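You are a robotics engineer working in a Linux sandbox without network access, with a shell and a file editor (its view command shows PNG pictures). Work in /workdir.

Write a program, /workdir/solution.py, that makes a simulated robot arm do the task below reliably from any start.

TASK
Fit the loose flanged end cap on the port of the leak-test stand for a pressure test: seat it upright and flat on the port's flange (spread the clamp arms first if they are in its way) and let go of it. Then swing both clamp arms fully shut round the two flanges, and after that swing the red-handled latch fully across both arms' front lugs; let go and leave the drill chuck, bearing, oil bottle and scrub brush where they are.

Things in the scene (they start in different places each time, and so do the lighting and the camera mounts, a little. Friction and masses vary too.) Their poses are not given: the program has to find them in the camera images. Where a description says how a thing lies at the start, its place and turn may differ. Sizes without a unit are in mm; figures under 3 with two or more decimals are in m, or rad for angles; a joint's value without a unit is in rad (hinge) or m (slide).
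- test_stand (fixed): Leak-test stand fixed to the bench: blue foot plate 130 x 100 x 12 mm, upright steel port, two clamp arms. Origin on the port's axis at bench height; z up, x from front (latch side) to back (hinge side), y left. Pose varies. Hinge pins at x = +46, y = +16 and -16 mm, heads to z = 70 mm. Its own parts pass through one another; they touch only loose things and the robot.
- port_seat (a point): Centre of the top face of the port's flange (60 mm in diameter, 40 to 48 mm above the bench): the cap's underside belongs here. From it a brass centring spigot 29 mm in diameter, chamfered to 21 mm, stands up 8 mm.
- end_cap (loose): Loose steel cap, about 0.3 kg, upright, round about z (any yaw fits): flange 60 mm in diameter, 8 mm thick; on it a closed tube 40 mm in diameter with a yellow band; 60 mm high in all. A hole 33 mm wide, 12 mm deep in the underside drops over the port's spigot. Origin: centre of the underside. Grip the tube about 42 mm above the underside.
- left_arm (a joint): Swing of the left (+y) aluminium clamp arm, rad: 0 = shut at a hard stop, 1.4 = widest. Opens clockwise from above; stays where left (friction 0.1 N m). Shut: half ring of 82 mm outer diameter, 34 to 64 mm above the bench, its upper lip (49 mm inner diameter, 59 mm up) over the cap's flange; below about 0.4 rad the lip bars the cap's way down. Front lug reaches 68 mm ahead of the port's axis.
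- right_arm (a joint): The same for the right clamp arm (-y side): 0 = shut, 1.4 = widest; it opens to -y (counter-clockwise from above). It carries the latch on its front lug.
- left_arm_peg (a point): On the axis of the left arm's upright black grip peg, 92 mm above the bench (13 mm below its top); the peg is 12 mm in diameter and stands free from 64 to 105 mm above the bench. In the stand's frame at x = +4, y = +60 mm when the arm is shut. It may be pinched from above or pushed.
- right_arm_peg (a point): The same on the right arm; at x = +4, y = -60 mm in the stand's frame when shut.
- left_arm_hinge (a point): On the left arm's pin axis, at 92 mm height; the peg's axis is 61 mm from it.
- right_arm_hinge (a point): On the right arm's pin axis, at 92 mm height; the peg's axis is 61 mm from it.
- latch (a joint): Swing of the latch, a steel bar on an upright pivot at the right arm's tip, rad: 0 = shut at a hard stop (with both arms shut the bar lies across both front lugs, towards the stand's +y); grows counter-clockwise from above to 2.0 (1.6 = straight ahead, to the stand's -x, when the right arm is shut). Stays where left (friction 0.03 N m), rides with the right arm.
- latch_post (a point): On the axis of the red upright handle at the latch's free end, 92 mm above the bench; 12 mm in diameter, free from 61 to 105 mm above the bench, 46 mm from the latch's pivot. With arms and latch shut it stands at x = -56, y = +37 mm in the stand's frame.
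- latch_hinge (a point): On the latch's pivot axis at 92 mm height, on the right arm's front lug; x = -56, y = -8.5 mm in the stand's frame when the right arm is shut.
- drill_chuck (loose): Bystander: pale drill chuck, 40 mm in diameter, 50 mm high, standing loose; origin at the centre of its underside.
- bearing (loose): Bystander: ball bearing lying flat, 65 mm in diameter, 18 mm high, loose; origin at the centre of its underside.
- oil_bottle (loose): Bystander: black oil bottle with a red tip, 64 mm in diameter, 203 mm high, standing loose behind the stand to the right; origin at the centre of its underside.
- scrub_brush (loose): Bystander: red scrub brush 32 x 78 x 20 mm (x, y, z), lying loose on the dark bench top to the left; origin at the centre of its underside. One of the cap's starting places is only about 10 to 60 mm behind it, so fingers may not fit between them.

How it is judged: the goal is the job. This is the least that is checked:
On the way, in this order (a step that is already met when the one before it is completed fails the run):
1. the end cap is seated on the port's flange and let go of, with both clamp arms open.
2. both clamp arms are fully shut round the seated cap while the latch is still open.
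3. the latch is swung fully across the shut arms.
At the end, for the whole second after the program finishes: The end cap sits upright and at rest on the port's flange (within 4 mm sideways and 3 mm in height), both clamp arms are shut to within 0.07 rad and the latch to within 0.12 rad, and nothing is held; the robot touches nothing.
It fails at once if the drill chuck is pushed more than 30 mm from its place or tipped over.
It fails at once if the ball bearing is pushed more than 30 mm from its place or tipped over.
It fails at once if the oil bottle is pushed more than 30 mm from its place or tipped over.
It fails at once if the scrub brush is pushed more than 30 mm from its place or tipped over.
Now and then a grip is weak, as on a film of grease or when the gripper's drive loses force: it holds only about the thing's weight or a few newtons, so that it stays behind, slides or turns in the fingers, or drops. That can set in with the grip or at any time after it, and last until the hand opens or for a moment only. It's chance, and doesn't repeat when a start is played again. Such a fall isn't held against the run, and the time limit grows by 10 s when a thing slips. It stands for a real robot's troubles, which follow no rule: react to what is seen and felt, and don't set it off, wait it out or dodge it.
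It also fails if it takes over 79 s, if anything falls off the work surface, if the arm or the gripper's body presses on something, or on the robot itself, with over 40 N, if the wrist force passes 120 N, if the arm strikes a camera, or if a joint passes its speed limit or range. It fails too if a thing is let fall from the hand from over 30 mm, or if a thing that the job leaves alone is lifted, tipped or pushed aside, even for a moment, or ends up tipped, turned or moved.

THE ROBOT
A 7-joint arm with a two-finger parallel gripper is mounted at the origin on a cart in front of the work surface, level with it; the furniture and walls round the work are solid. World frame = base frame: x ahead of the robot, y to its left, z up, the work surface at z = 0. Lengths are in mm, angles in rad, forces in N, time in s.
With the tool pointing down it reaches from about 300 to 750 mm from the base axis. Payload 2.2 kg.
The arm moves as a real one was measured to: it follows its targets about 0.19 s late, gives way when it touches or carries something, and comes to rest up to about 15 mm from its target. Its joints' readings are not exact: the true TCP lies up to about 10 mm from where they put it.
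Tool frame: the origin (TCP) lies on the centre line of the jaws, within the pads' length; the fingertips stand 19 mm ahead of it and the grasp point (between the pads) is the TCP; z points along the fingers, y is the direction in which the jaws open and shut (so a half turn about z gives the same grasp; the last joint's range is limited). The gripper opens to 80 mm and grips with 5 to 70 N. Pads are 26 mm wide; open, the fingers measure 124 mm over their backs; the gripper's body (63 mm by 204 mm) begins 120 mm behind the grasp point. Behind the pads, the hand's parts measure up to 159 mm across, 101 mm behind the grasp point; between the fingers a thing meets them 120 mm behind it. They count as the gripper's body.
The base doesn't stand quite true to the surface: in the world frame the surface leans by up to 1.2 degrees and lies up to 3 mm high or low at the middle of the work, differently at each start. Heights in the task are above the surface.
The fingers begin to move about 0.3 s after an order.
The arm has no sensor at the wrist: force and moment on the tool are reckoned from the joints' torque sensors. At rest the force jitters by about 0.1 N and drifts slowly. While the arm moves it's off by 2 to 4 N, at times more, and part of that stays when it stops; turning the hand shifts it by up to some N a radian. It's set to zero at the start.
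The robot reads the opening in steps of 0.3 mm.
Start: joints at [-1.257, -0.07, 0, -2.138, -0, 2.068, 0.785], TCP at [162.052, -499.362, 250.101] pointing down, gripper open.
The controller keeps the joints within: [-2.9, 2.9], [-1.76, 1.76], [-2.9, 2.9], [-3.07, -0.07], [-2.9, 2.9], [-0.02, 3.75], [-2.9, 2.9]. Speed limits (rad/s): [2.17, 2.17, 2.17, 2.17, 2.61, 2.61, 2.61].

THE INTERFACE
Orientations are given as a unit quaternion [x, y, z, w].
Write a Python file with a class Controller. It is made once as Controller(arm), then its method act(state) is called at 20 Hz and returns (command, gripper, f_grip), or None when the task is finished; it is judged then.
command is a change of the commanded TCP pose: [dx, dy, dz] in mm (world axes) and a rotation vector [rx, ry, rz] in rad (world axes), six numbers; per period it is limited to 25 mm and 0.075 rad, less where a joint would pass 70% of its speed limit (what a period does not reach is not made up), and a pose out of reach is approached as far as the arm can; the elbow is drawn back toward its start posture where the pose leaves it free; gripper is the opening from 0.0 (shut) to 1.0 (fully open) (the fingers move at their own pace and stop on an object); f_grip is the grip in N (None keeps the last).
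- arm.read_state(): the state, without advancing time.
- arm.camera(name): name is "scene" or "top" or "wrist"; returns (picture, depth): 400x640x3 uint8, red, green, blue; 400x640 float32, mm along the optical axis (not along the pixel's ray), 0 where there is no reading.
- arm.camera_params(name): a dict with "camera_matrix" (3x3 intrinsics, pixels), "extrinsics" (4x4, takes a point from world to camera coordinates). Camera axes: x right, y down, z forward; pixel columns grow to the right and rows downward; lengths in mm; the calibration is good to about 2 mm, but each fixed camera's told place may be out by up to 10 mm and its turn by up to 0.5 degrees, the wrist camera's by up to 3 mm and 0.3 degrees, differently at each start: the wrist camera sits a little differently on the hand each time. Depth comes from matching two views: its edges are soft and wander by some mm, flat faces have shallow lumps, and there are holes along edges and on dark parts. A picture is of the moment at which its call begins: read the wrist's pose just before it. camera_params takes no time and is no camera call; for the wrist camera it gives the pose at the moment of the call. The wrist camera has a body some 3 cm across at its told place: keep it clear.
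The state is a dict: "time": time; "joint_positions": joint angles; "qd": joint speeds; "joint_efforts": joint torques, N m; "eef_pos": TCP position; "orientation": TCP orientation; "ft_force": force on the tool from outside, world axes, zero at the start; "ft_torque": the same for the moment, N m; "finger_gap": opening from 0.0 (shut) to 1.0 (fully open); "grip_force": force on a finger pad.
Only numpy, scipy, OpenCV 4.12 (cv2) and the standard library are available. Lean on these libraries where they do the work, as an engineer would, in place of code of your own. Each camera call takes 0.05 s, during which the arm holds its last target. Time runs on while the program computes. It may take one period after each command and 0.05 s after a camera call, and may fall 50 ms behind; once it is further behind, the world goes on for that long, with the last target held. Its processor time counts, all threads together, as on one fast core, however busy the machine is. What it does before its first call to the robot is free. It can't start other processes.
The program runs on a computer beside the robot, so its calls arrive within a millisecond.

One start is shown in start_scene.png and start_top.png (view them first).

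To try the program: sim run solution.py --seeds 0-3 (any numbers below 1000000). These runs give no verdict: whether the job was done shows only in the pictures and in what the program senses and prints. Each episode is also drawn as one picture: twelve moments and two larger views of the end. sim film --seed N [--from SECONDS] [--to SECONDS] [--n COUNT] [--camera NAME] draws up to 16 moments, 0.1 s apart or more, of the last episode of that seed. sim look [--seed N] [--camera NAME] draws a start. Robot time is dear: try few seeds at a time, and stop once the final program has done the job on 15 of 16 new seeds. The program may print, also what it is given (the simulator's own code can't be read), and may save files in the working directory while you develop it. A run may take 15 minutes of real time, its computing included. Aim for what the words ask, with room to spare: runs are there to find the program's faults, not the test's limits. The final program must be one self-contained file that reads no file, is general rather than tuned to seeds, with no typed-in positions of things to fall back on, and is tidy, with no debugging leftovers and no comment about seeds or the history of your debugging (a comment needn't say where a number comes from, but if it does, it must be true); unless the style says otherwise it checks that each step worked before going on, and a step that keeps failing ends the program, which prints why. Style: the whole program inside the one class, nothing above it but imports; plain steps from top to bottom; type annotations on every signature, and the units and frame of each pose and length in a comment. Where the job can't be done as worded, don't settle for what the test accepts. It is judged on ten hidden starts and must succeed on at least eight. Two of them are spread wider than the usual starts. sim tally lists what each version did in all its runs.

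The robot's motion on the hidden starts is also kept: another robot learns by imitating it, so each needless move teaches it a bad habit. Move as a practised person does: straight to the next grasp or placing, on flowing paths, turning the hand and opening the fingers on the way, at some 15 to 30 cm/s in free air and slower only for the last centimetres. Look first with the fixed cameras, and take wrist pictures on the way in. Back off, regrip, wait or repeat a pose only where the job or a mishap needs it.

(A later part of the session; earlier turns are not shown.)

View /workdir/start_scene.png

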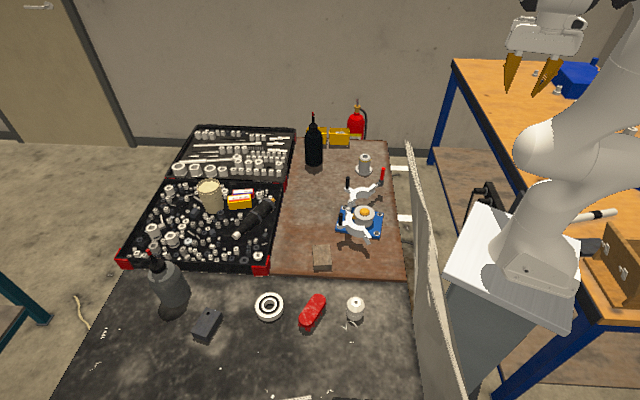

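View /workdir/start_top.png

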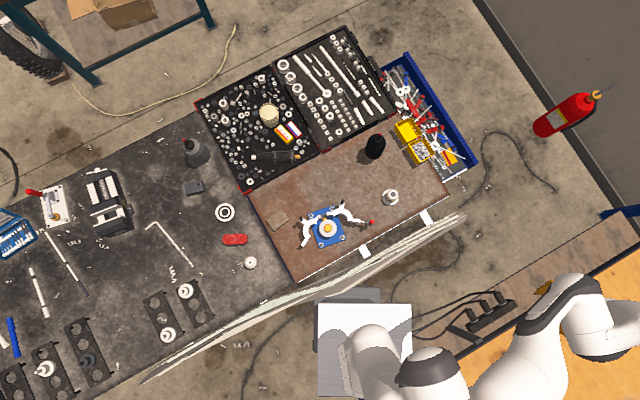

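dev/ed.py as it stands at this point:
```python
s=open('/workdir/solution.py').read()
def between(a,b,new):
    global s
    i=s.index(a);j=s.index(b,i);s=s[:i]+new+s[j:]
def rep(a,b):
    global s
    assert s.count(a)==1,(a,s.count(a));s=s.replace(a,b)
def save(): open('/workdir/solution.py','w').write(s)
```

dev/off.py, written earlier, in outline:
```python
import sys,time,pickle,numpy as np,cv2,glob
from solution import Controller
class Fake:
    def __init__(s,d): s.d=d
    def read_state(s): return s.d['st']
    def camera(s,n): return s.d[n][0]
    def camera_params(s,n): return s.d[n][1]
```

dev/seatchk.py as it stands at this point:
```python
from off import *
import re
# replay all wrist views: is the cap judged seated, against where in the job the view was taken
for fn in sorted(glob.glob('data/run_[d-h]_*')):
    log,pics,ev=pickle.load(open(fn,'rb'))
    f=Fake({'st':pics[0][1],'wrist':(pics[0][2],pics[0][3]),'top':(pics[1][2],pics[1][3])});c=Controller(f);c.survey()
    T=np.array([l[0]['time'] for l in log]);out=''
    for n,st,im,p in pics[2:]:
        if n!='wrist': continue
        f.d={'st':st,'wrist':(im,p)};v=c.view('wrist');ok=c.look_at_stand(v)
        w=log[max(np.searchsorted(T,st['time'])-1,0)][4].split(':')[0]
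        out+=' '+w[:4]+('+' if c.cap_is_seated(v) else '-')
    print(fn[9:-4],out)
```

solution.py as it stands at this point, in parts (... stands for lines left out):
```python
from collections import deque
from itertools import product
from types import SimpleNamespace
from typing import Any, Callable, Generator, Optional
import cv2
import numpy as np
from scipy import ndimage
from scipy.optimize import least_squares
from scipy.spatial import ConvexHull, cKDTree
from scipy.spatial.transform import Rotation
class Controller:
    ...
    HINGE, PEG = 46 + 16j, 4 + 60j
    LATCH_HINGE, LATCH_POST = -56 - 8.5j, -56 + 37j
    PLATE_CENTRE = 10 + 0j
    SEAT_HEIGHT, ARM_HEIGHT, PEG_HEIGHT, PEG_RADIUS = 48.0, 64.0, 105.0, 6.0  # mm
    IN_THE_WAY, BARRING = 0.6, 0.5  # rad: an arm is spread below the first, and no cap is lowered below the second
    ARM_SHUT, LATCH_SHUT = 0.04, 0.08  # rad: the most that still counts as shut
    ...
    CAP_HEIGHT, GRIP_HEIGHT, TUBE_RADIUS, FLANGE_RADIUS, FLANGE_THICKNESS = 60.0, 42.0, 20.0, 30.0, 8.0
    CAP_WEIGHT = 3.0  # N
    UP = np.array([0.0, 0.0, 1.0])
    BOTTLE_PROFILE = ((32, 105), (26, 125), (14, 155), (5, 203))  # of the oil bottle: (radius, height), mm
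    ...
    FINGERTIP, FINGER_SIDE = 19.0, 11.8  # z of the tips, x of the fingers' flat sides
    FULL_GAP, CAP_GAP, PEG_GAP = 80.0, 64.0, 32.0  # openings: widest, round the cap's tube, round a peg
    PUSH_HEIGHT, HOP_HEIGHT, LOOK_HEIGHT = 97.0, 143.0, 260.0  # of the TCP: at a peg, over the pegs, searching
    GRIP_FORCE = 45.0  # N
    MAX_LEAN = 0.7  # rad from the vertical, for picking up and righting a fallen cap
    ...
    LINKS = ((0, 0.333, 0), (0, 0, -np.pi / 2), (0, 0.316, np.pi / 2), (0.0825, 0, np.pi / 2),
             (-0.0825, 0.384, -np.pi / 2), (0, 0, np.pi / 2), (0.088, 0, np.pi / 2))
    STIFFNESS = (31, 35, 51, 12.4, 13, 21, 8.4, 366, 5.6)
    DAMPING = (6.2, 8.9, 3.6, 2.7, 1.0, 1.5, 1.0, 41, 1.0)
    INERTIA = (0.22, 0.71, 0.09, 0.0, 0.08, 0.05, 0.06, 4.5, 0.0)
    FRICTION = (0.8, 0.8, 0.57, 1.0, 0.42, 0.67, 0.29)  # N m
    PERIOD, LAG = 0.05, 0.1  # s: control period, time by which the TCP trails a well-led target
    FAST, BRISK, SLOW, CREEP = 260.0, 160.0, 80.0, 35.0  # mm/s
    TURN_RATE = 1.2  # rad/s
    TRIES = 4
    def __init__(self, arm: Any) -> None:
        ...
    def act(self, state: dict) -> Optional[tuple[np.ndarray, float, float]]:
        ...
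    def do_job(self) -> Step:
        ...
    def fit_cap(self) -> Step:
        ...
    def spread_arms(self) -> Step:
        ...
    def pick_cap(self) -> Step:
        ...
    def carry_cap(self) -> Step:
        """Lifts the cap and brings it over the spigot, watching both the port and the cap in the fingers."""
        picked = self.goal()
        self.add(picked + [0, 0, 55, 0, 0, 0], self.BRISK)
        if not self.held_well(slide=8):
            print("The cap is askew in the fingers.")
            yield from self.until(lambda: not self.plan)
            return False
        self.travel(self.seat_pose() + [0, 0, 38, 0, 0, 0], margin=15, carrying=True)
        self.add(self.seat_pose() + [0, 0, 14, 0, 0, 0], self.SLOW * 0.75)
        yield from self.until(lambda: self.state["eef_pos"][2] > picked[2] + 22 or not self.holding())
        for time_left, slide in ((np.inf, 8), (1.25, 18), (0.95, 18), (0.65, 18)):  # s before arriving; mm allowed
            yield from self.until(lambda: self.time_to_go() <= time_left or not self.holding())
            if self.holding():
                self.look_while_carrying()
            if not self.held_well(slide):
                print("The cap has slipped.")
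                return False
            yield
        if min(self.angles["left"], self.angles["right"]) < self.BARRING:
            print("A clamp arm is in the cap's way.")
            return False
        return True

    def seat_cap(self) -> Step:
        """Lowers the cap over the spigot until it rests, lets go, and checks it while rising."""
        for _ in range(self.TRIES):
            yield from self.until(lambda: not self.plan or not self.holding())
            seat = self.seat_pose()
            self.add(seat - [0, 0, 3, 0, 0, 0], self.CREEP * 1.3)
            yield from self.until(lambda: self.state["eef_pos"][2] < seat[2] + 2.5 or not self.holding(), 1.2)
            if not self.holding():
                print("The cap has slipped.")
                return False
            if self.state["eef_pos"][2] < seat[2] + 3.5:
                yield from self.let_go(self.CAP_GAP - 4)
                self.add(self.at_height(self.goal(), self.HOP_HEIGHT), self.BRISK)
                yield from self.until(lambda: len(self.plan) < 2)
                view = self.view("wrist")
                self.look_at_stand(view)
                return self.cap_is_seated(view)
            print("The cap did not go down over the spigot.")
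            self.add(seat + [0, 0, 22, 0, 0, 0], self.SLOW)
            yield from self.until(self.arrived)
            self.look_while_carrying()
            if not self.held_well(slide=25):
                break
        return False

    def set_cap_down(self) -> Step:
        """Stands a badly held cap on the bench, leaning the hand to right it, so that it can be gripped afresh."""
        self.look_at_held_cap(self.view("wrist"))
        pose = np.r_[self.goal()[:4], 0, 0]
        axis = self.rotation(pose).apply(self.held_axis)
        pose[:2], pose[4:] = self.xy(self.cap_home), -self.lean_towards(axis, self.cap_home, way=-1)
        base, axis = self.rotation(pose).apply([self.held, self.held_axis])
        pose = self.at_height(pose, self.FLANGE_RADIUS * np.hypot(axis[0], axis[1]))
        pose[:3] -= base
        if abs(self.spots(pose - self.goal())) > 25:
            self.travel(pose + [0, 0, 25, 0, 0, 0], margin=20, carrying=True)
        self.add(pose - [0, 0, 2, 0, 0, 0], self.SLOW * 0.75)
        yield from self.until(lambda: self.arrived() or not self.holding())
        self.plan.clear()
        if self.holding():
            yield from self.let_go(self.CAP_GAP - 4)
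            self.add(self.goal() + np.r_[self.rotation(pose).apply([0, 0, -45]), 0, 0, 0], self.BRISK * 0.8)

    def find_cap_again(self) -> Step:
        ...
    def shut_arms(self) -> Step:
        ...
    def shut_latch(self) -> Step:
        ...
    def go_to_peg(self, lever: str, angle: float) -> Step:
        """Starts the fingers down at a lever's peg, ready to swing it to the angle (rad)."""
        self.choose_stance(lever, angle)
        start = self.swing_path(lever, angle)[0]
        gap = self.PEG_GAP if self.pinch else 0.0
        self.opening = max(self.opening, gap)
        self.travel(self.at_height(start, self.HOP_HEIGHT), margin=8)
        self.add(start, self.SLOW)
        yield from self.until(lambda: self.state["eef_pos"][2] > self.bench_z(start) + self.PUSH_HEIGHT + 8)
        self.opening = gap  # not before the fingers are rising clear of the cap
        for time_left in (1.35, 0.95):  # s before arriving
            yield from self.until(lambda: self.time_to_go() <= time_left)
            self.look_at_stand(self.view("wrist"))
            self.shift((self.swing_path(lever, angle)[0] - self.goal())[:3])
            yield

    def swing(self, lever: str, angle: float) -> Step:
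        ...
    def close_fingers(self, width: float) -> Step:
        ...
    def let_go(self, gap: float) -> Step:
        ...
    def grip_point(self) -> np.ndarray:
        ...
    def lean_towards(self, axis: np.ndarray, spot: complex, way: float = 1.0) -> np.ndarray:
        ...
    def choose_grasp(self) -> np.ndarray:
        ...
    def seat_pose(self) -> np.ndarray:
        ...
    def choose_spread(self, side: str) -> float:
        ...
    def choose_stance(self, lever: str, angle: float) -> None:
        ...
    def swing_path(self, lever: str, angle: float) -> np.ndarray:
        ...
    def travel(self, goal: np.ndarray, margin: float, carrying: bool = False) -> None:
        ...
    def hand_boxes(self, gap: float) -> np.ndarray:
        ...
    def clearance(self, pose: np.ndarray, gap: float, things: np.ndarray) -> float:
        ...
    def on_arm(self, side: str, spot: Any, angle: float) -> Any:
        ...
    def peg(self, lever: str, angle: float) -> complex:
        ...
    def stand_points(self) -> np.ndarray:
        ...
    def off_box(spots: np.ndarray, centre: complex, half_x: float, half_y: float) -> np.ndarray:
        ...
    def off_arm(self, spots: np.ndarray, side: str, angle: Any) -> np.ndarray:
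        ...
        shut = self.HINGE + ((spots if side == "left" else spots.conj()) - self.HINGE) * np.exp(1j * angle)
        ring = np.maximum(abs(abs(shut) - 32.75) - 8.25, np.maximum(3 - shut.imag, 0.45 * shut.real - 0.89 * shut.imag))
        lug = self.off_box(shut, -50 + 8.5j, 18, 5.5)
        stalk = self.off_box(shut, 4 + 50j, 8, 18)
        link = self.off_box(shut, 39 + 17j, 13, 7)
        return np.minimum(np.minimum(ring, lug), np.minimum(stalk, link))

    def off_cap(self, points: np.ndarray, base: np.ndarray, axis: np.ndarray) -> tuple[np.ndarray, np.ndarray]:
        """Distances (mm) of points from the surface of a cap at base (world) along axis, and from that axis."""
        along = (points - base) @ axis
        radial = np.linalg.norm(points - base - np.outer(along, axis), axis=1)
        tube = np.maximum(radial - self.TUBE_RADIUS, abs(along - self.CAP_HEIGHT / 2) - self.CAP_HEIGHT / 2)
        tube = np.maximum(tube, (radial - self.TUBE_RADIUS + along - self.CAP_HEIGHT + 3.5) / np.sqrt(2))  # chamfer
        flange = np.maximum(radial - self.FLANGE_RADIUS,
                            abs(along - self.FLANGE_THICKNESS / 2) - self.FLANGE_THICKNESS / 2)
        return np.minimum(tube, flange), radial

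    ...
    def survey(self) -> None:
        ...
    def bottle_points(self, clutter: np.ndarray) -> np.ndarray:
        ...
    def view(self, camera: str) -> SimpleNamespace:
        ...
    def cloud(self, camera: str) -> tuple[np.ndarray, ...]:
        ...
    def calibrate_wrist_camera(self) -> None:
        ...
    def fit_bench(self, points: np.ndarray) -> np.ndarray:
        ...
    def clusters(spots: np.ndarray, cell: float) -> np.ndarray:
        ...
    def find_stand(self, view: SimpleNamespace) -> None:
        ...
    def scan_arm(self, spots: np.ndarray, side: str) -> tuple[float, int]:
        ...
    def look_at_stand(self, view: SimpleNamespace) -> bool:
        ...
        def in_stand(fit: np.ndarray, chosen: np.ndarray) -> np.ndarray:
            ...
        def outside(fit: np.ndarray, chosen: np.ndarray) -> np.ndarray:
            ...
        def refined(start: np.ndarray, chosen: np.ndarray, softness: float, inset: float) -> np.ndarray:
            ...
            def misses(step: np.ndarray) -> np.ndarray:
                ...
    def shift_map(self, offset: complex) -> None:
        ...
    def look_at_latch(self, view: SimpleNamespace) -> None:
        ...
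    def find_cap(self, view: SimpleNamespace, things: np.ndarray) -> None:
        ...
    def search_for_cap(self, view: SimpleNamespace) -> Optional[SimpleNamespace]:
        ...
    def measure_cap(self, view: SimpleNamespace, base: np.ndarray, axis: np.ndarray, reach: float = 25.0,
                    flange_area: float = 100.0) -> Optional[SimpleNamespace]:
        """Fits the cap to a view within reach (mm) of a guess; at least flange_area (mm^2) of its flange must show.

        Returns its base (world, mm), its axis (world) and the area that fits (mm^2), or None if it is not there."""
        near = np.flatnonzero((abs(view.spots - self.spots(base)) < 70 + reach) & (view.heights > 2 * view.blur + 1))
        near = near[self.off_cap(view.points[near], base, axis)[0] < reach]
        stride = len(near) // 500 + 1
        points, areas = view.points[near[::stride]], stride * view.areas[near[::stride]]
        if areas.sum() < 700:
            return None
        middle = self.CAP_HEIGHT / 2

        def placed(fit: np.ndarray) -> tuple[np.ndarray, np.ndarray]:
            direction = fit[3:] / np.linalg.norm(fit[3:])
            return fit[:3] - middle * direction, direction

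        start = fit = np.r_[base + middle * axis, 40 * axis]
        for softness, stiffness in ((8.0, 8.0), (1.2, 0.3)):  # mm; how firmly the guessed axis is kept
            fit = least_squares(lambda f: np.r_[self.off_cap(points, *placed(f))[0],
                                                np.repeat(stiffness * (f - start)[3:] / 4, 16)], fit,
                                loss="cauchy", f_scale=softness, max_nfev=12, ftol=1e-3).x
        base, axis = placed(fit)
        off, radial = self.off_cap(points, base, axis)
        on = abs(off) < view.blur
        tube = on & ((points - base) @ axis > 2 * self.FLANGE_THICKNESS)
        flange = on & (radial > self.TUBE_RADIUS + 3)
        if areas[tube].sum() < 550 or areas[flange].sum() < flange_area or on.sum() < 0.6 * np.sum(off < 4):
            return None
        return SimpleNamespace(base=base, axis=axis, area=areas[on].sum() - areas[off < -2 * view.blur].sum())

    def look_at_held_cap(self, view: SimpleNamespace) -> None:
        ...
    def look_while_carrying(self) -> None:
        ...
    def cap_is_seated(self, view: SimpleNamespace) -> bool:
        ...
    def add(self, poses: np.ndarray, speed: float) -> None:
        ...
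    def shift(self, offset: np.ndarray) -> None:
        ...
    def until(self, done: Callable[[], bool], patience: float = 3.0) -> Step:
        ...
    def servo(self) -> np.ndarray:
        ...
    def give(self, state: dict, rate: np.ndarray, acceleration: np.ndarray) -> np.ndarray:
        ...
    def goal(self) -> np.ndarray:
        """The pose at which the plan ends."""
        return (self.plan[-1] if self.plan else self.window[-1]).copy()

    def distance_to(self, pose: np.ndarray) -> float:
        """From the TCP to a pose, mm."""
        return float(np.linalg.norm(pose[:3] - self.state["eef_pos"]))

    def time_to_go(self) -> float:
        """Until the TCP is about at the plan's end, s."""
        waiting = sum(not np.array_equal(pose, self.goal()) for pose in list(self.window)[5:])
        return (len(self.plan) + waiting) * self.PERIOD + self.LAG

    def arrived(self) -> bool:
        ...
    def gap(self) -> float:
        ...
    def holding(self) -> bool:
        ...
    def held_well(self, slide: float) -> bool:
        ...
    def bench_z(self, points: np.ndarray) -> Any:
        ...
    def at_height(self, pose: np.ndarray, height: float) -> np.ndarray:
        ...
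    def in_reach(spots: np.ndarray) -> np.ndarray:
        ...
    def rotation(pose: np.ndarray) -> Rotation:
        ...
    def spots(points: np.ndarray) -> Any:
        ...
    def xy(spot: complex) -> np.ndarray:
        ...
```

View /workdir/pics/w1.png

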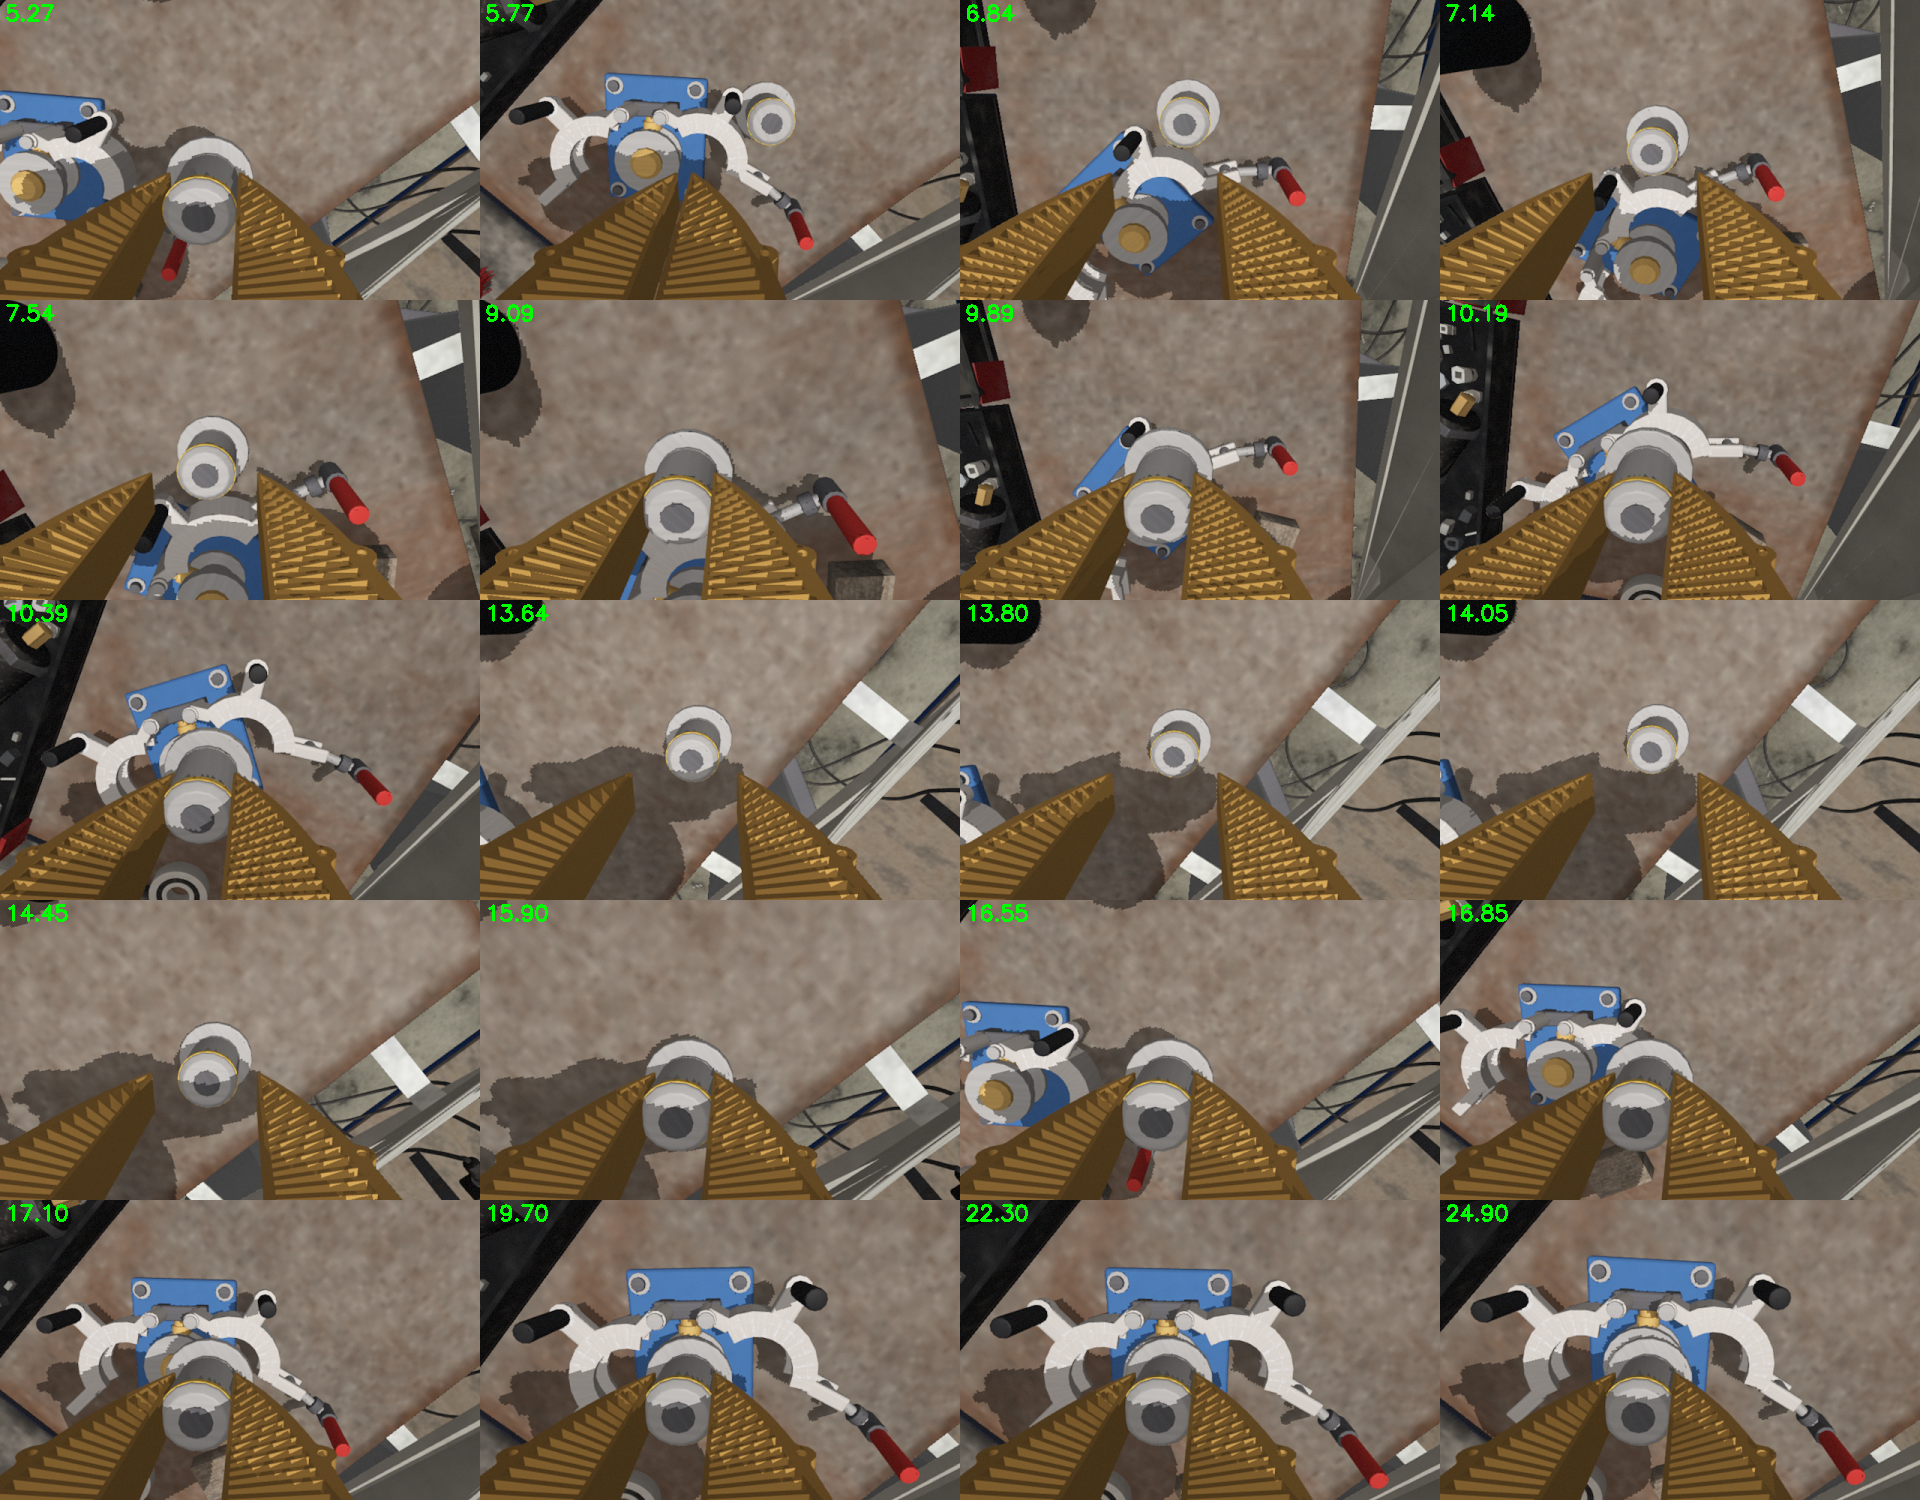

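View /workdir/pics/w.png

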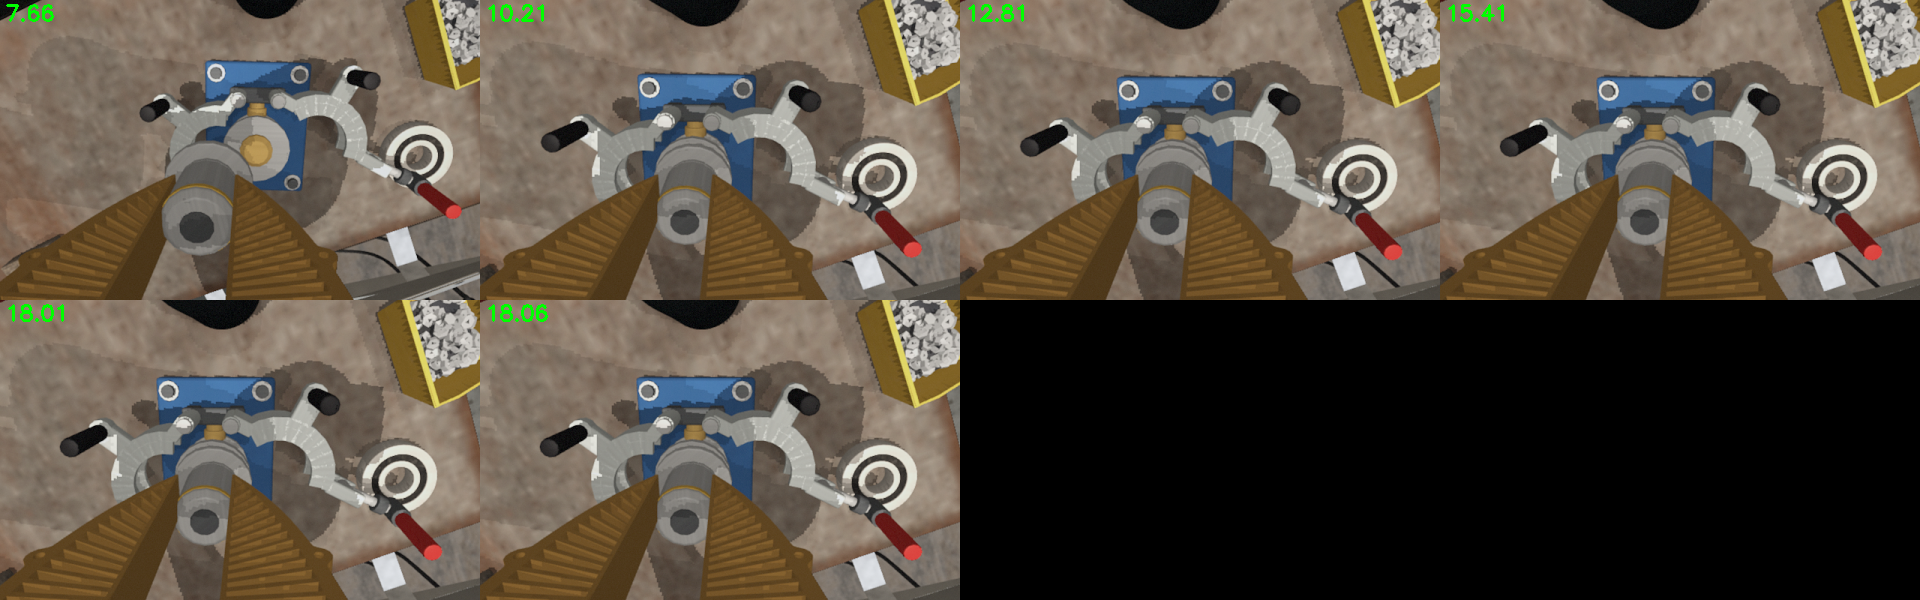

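```bash
cd /workdir && cat > dev/e9.py <<'EOF'
import sys; sys.path.insert(0,'dev')
from ed import *
between("    def seat_cap(self)","    def set_cap_down(",'''    def seat_cap(self) -> Step:
        """Lowers the cap over the spigot until it rests, lets go, and checks it while rising."""
        for _ in range(self.TRIES):
            yield from self.until(lambda: not self.plan or not self.holding())
            seat, trim = self.seat_pose(), self.trim
            self.add(seat - [0, 0, 3, 0, 0, 0], self.CREEP * 1.3)
            yield from self.until(lambda: self.z_above(seat) < 2.5 or self.held_up() or not self.holding(), 1.0)
            if self.z_above(seat) >= 2.5 and self.holding():
                self.plan.clear()
                self.trim = trim  # what built up against the port is no error of the arm's
                self.look_at_held_cap(self.view("wrist"))  # a cap that has slid down the fingers lands early
            if not self.held_well(slide=28):
                print("The cap has slipped.")
                return False
            if self.z_above(self.seat_pose()) < 3.5:
                yield from self.let_go(self.CAP_GAP - 4)
                self.trim = trim
                self.add(self.at_height(self.goal(), self.HOP_HEIGHT), self.BRISK)
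                yield from self.until(lambda: len(self.plan) < 2)
                view = self.view("wrist")
                self.look_at_stand(view)
                return self.cap_is_seated(view)
            print("The cap did not go down over the spigot.")
            self.add(self.seat_pose() + [0, 0, 22, 0, 0, 0], self.SLOW)
            yield from self.until(self.arrived)
            self.look_while_carrying()
        return False

''')
rep('''    def time_to_go(self)''','''    def z_above(self, pose: np.ndarray) -> float:
        """How far the TCP is above a pose, mm."""
        return self.state["eef_pos"][2] - pose[2]

    def held_up(self) -> bool:
        """Whether something under the hand keeps it from following its target down."""
        return self.error[2] < -6 and self.speed < 12

    def time_to_go(self)''')
rep('self.state["eef_pos"][2] > picked[2] + 22 or','self.z_above(picked) > 22 or')
rep('self.state["eef_pos"][2] > self.bench_z(start) + self.PUSH_HEIGHT + 8','self.z_above(self.at_height(start, self.PUSH_HEIGHT)) > 8')
rep('''        near = near[self.off_cap(view.points[near], base, axis)[0] < reach]
''','''        near = near[self.off_cap(view.points[near], base, axis)[0] < reach]
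        near = near[~self.on_stand(view.spots[near], view.heights[near])]
''')
rep('''    def off_cap(self,''','''    def on_stand(self, spots: np.ndarray, heights: np.ndarray) -> np.ndarray:
        """Which points, given by their spots (world) and heights (mm), belong to the stand."""
        local = (spots - self.port) * np.exp(-1j * self.stand_yaw)
        parts = [(self.off_box(local, self.PLATE_CENTRE, 65, 50), 12), (abs(local) - 14.5, self.SEAT_HEIGHT + 8),
                 (abs(local) - self.FLANGE_RADIUS, self.SEAT_HEIGHT)]  # (how far outside its outline, height), mm
        parts += [(self.off_arm(local, side, self.angles[side]), self.ARM_HEIGHT + 6) for side in ("left", "right")]
        parts += [(abs(spots - self.peg(lever, angle)) - self.PEG_RADIUS, self.PEG_HEIGHT)
                  for lever, angle in self.angles.items()]
        return np.any([(outside < 3) & (heights < top + 3) for outside, top in parts], axis=0)

    def off_cap(self,''')
rep("yield from self.until(lambda: self.arrived() or not self.holding())\n        self.plan.clear()\n        if self.holding():\n            yield from self.let_go(self.CAP_GAP - 4)\n",
    "yield from self.until(lambda: self.arrived() or self.held_up() or not self.holding())\n        self.plan.clear()\n        if self.holding():\n            yield from self.let_go(self.CAP_GAP - 4)\n")
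save()
EOF
python3 dev/e9.py; export OPENBLAS_NUM_THREADS=1
cat > dev/heldchk.py <<'EOF'
from off import *
for fn in sys.argv[1:]:
    log,pics,ev=pickle.load(open(fn,'rb'))
    f=Fake({'st':pics[0][1],'wrist':(pics[0][2],pics[0][3]),'top':(pics[1][2],pics[1][3])});c=Controller(f);c.survey()
    for n,st,im,p in pics[2:]:
        if n!='wrist': continue
        f.d={'st':st,'wrist':(im,p)};v=c.view('wrist');ok=c.look_at_stand(v)
        if st['grip_force']>20 and 30<st['finger_gap']*80<45:
            t=time.process_time();r=c.measure_cap(v,v.tcp+v.tool@[-1,0,41],v.tool@[0,0,-1],flange_area=0);t=time.process_time()-t
            print('%.2f'%st['time'],v.tcp,None if r is None else ((r.base-v.tcp)@v.tool,np.degrees((r.axis@v.tool)[:2]),round(r.area)),'%.3f'%t)
EOF
python3 dev/heldchk.py data/run_g_* data/run_h_*; python3 dev/seatchk.py | awk '{print $1, $0~/seat-/ ? "SEAT-":"", $NF}'
```

```text
4.62 [493.37 -84.15  72.71] (array([-1.7 ,  0.21, 41.26]), array([ 0.58, -0.47]), 1529) 0.006
9.09 [518.8   82.21  79.39] (array([ 4.87,  0.23, 44.04]), array([-4.94, -0.26]), 1692) 0.007
9.89 [509.62 112.98 171.6 ] (array([ 6.12,  0.31, 44.56]), array([-6.66, -0.5 ]), 1751) 0.008
10.19 [509.92 146.66 165.72] (array([ 6.24, -0.03, 44.51]), array([-6.88, -0.3 ]), 1753) 0.007
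10.39 [505.59 171.73 150.98] (array([ 6.  ,  0.35, 44.56]), array([-6.63, -0.47]), 1776) 0.007
15.90 [501.84 -81.27  73.17] (array([-1.7 ,  0.55, 41.41]), array([ 0.34, -1.25]), 1520) 0.006
16.55 [505.17  26.86 151.05] (array([-1.67,  0.38, 41.39]), array([ 0.21, -1.18]), 1484) 0.006
16.85 [505.83  98.03 167.42] (array([-1.68,  0.65, 41.33]), array([ 0.29, -1.2 ]), 1497) 0.005
17.10 [511.99 156.67 157.52] (array([-1.72,  0.22, 41.35]), array([ 0.4 , -1.11]), 1501) 0.008
19.70 [510.14 192.24 107.48] (array([-2.48, -0.31, 46.94]), array([ 0.88, -0.08]), 1529) 0.007
22.30 [509.81 189.67 108.29] (array([-2.55,  0.7 , 46.9 ]), array([ 0.92, -0.37]), 1505) 0.006
24.90 [504.26 191.45 109.1 ] (array([-2.69, -0.05, 46.84]), array([1.02, 0.1 ]), 1513) 0.007
5.96 [469.89 351.82  65.23] (array([-1.1 ,  0.59, 39.88]), array([-0.56, -0.83]), 1530) 0.007
7.11 [524.82 119.03 142.49] (array([-1.14,  0.21, 39.89]), array([-0.2 , -0.13]), 1549) 0.006
7.41 [543.73  50.54 159.2 ] (array([-0.93,  0.11, 39.94]), array([-0.53,  0.02]), 1558) 0.006
7.66 [559.86 -10.   158.97] (array([-1.04, -0.06, 39.97]), array([-0.27, -0.24]), 1568) 0.006
10.21 [573.06 -43.01 121.36] (array([-10.13,   0.2 ,  68.89]), array([-4.18, -0.22]), 1687) 0.011
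12.81 [575.01 -43.03 120.36] (array([-12.29,  -0.07,  68.82]), array([-2.12,  0.08]), 1600) 0.010
15.41 [575.12 -43.27 120.33] (array([-12.46,   0.1 ,  68.69]), array([-1.86, -0.18]), 1572) 0.009
18.01 [575.25 -43.22 120.26] (array([-12.61,   0.53,  68.75]), array([-1.68, -0.24]), 1602) 0.008
18.06 [575.26 -43.24 120.27] (array([-12.54,   0.19,  68.76]), array([-1.7 , -0.31]), 1598) 0.009
24.32 [467.82 351.84  73.65] (array([-1.5 ,  0.2 , 40.47]), array([-0.25, -0.22]), 1545) 0.006
25.42 [526.55 116.34 145.6 ] (array([-1.57,  0.52, 40.43]), array([-0.28, -0.63]), 1538) 0.006
25.72 [545.64  48.65 162.35] (array([-1.49,  0.19, 40.44]), array([-0.19, -0.33]), 1554) 0.007
25.97 [559.79  -8.86 159.89] (array([-1.4 ,  0.24, 40.48]), array([-0.26, -0.22]), 1527) 0.006
d_497_-19  shut+
d_514_132  shut+
d_529_78  shut+
d_531_-9  shut+
d_536_116  shut+
d_542_63  shut+
d_571_26  shut+
d_575_52  shut+
e_410_70  shut+
e_432_11  shut+
e_489_101  shut+
e_544_-3  shut+
e_569_51  go_b+
f_517_87  shut+
f_544_-3  shut+
f_560_103  shut+
f_569_51  shut+
g_507_208 SEAT- shut+
h_556_-40 SEAT- shut+
```

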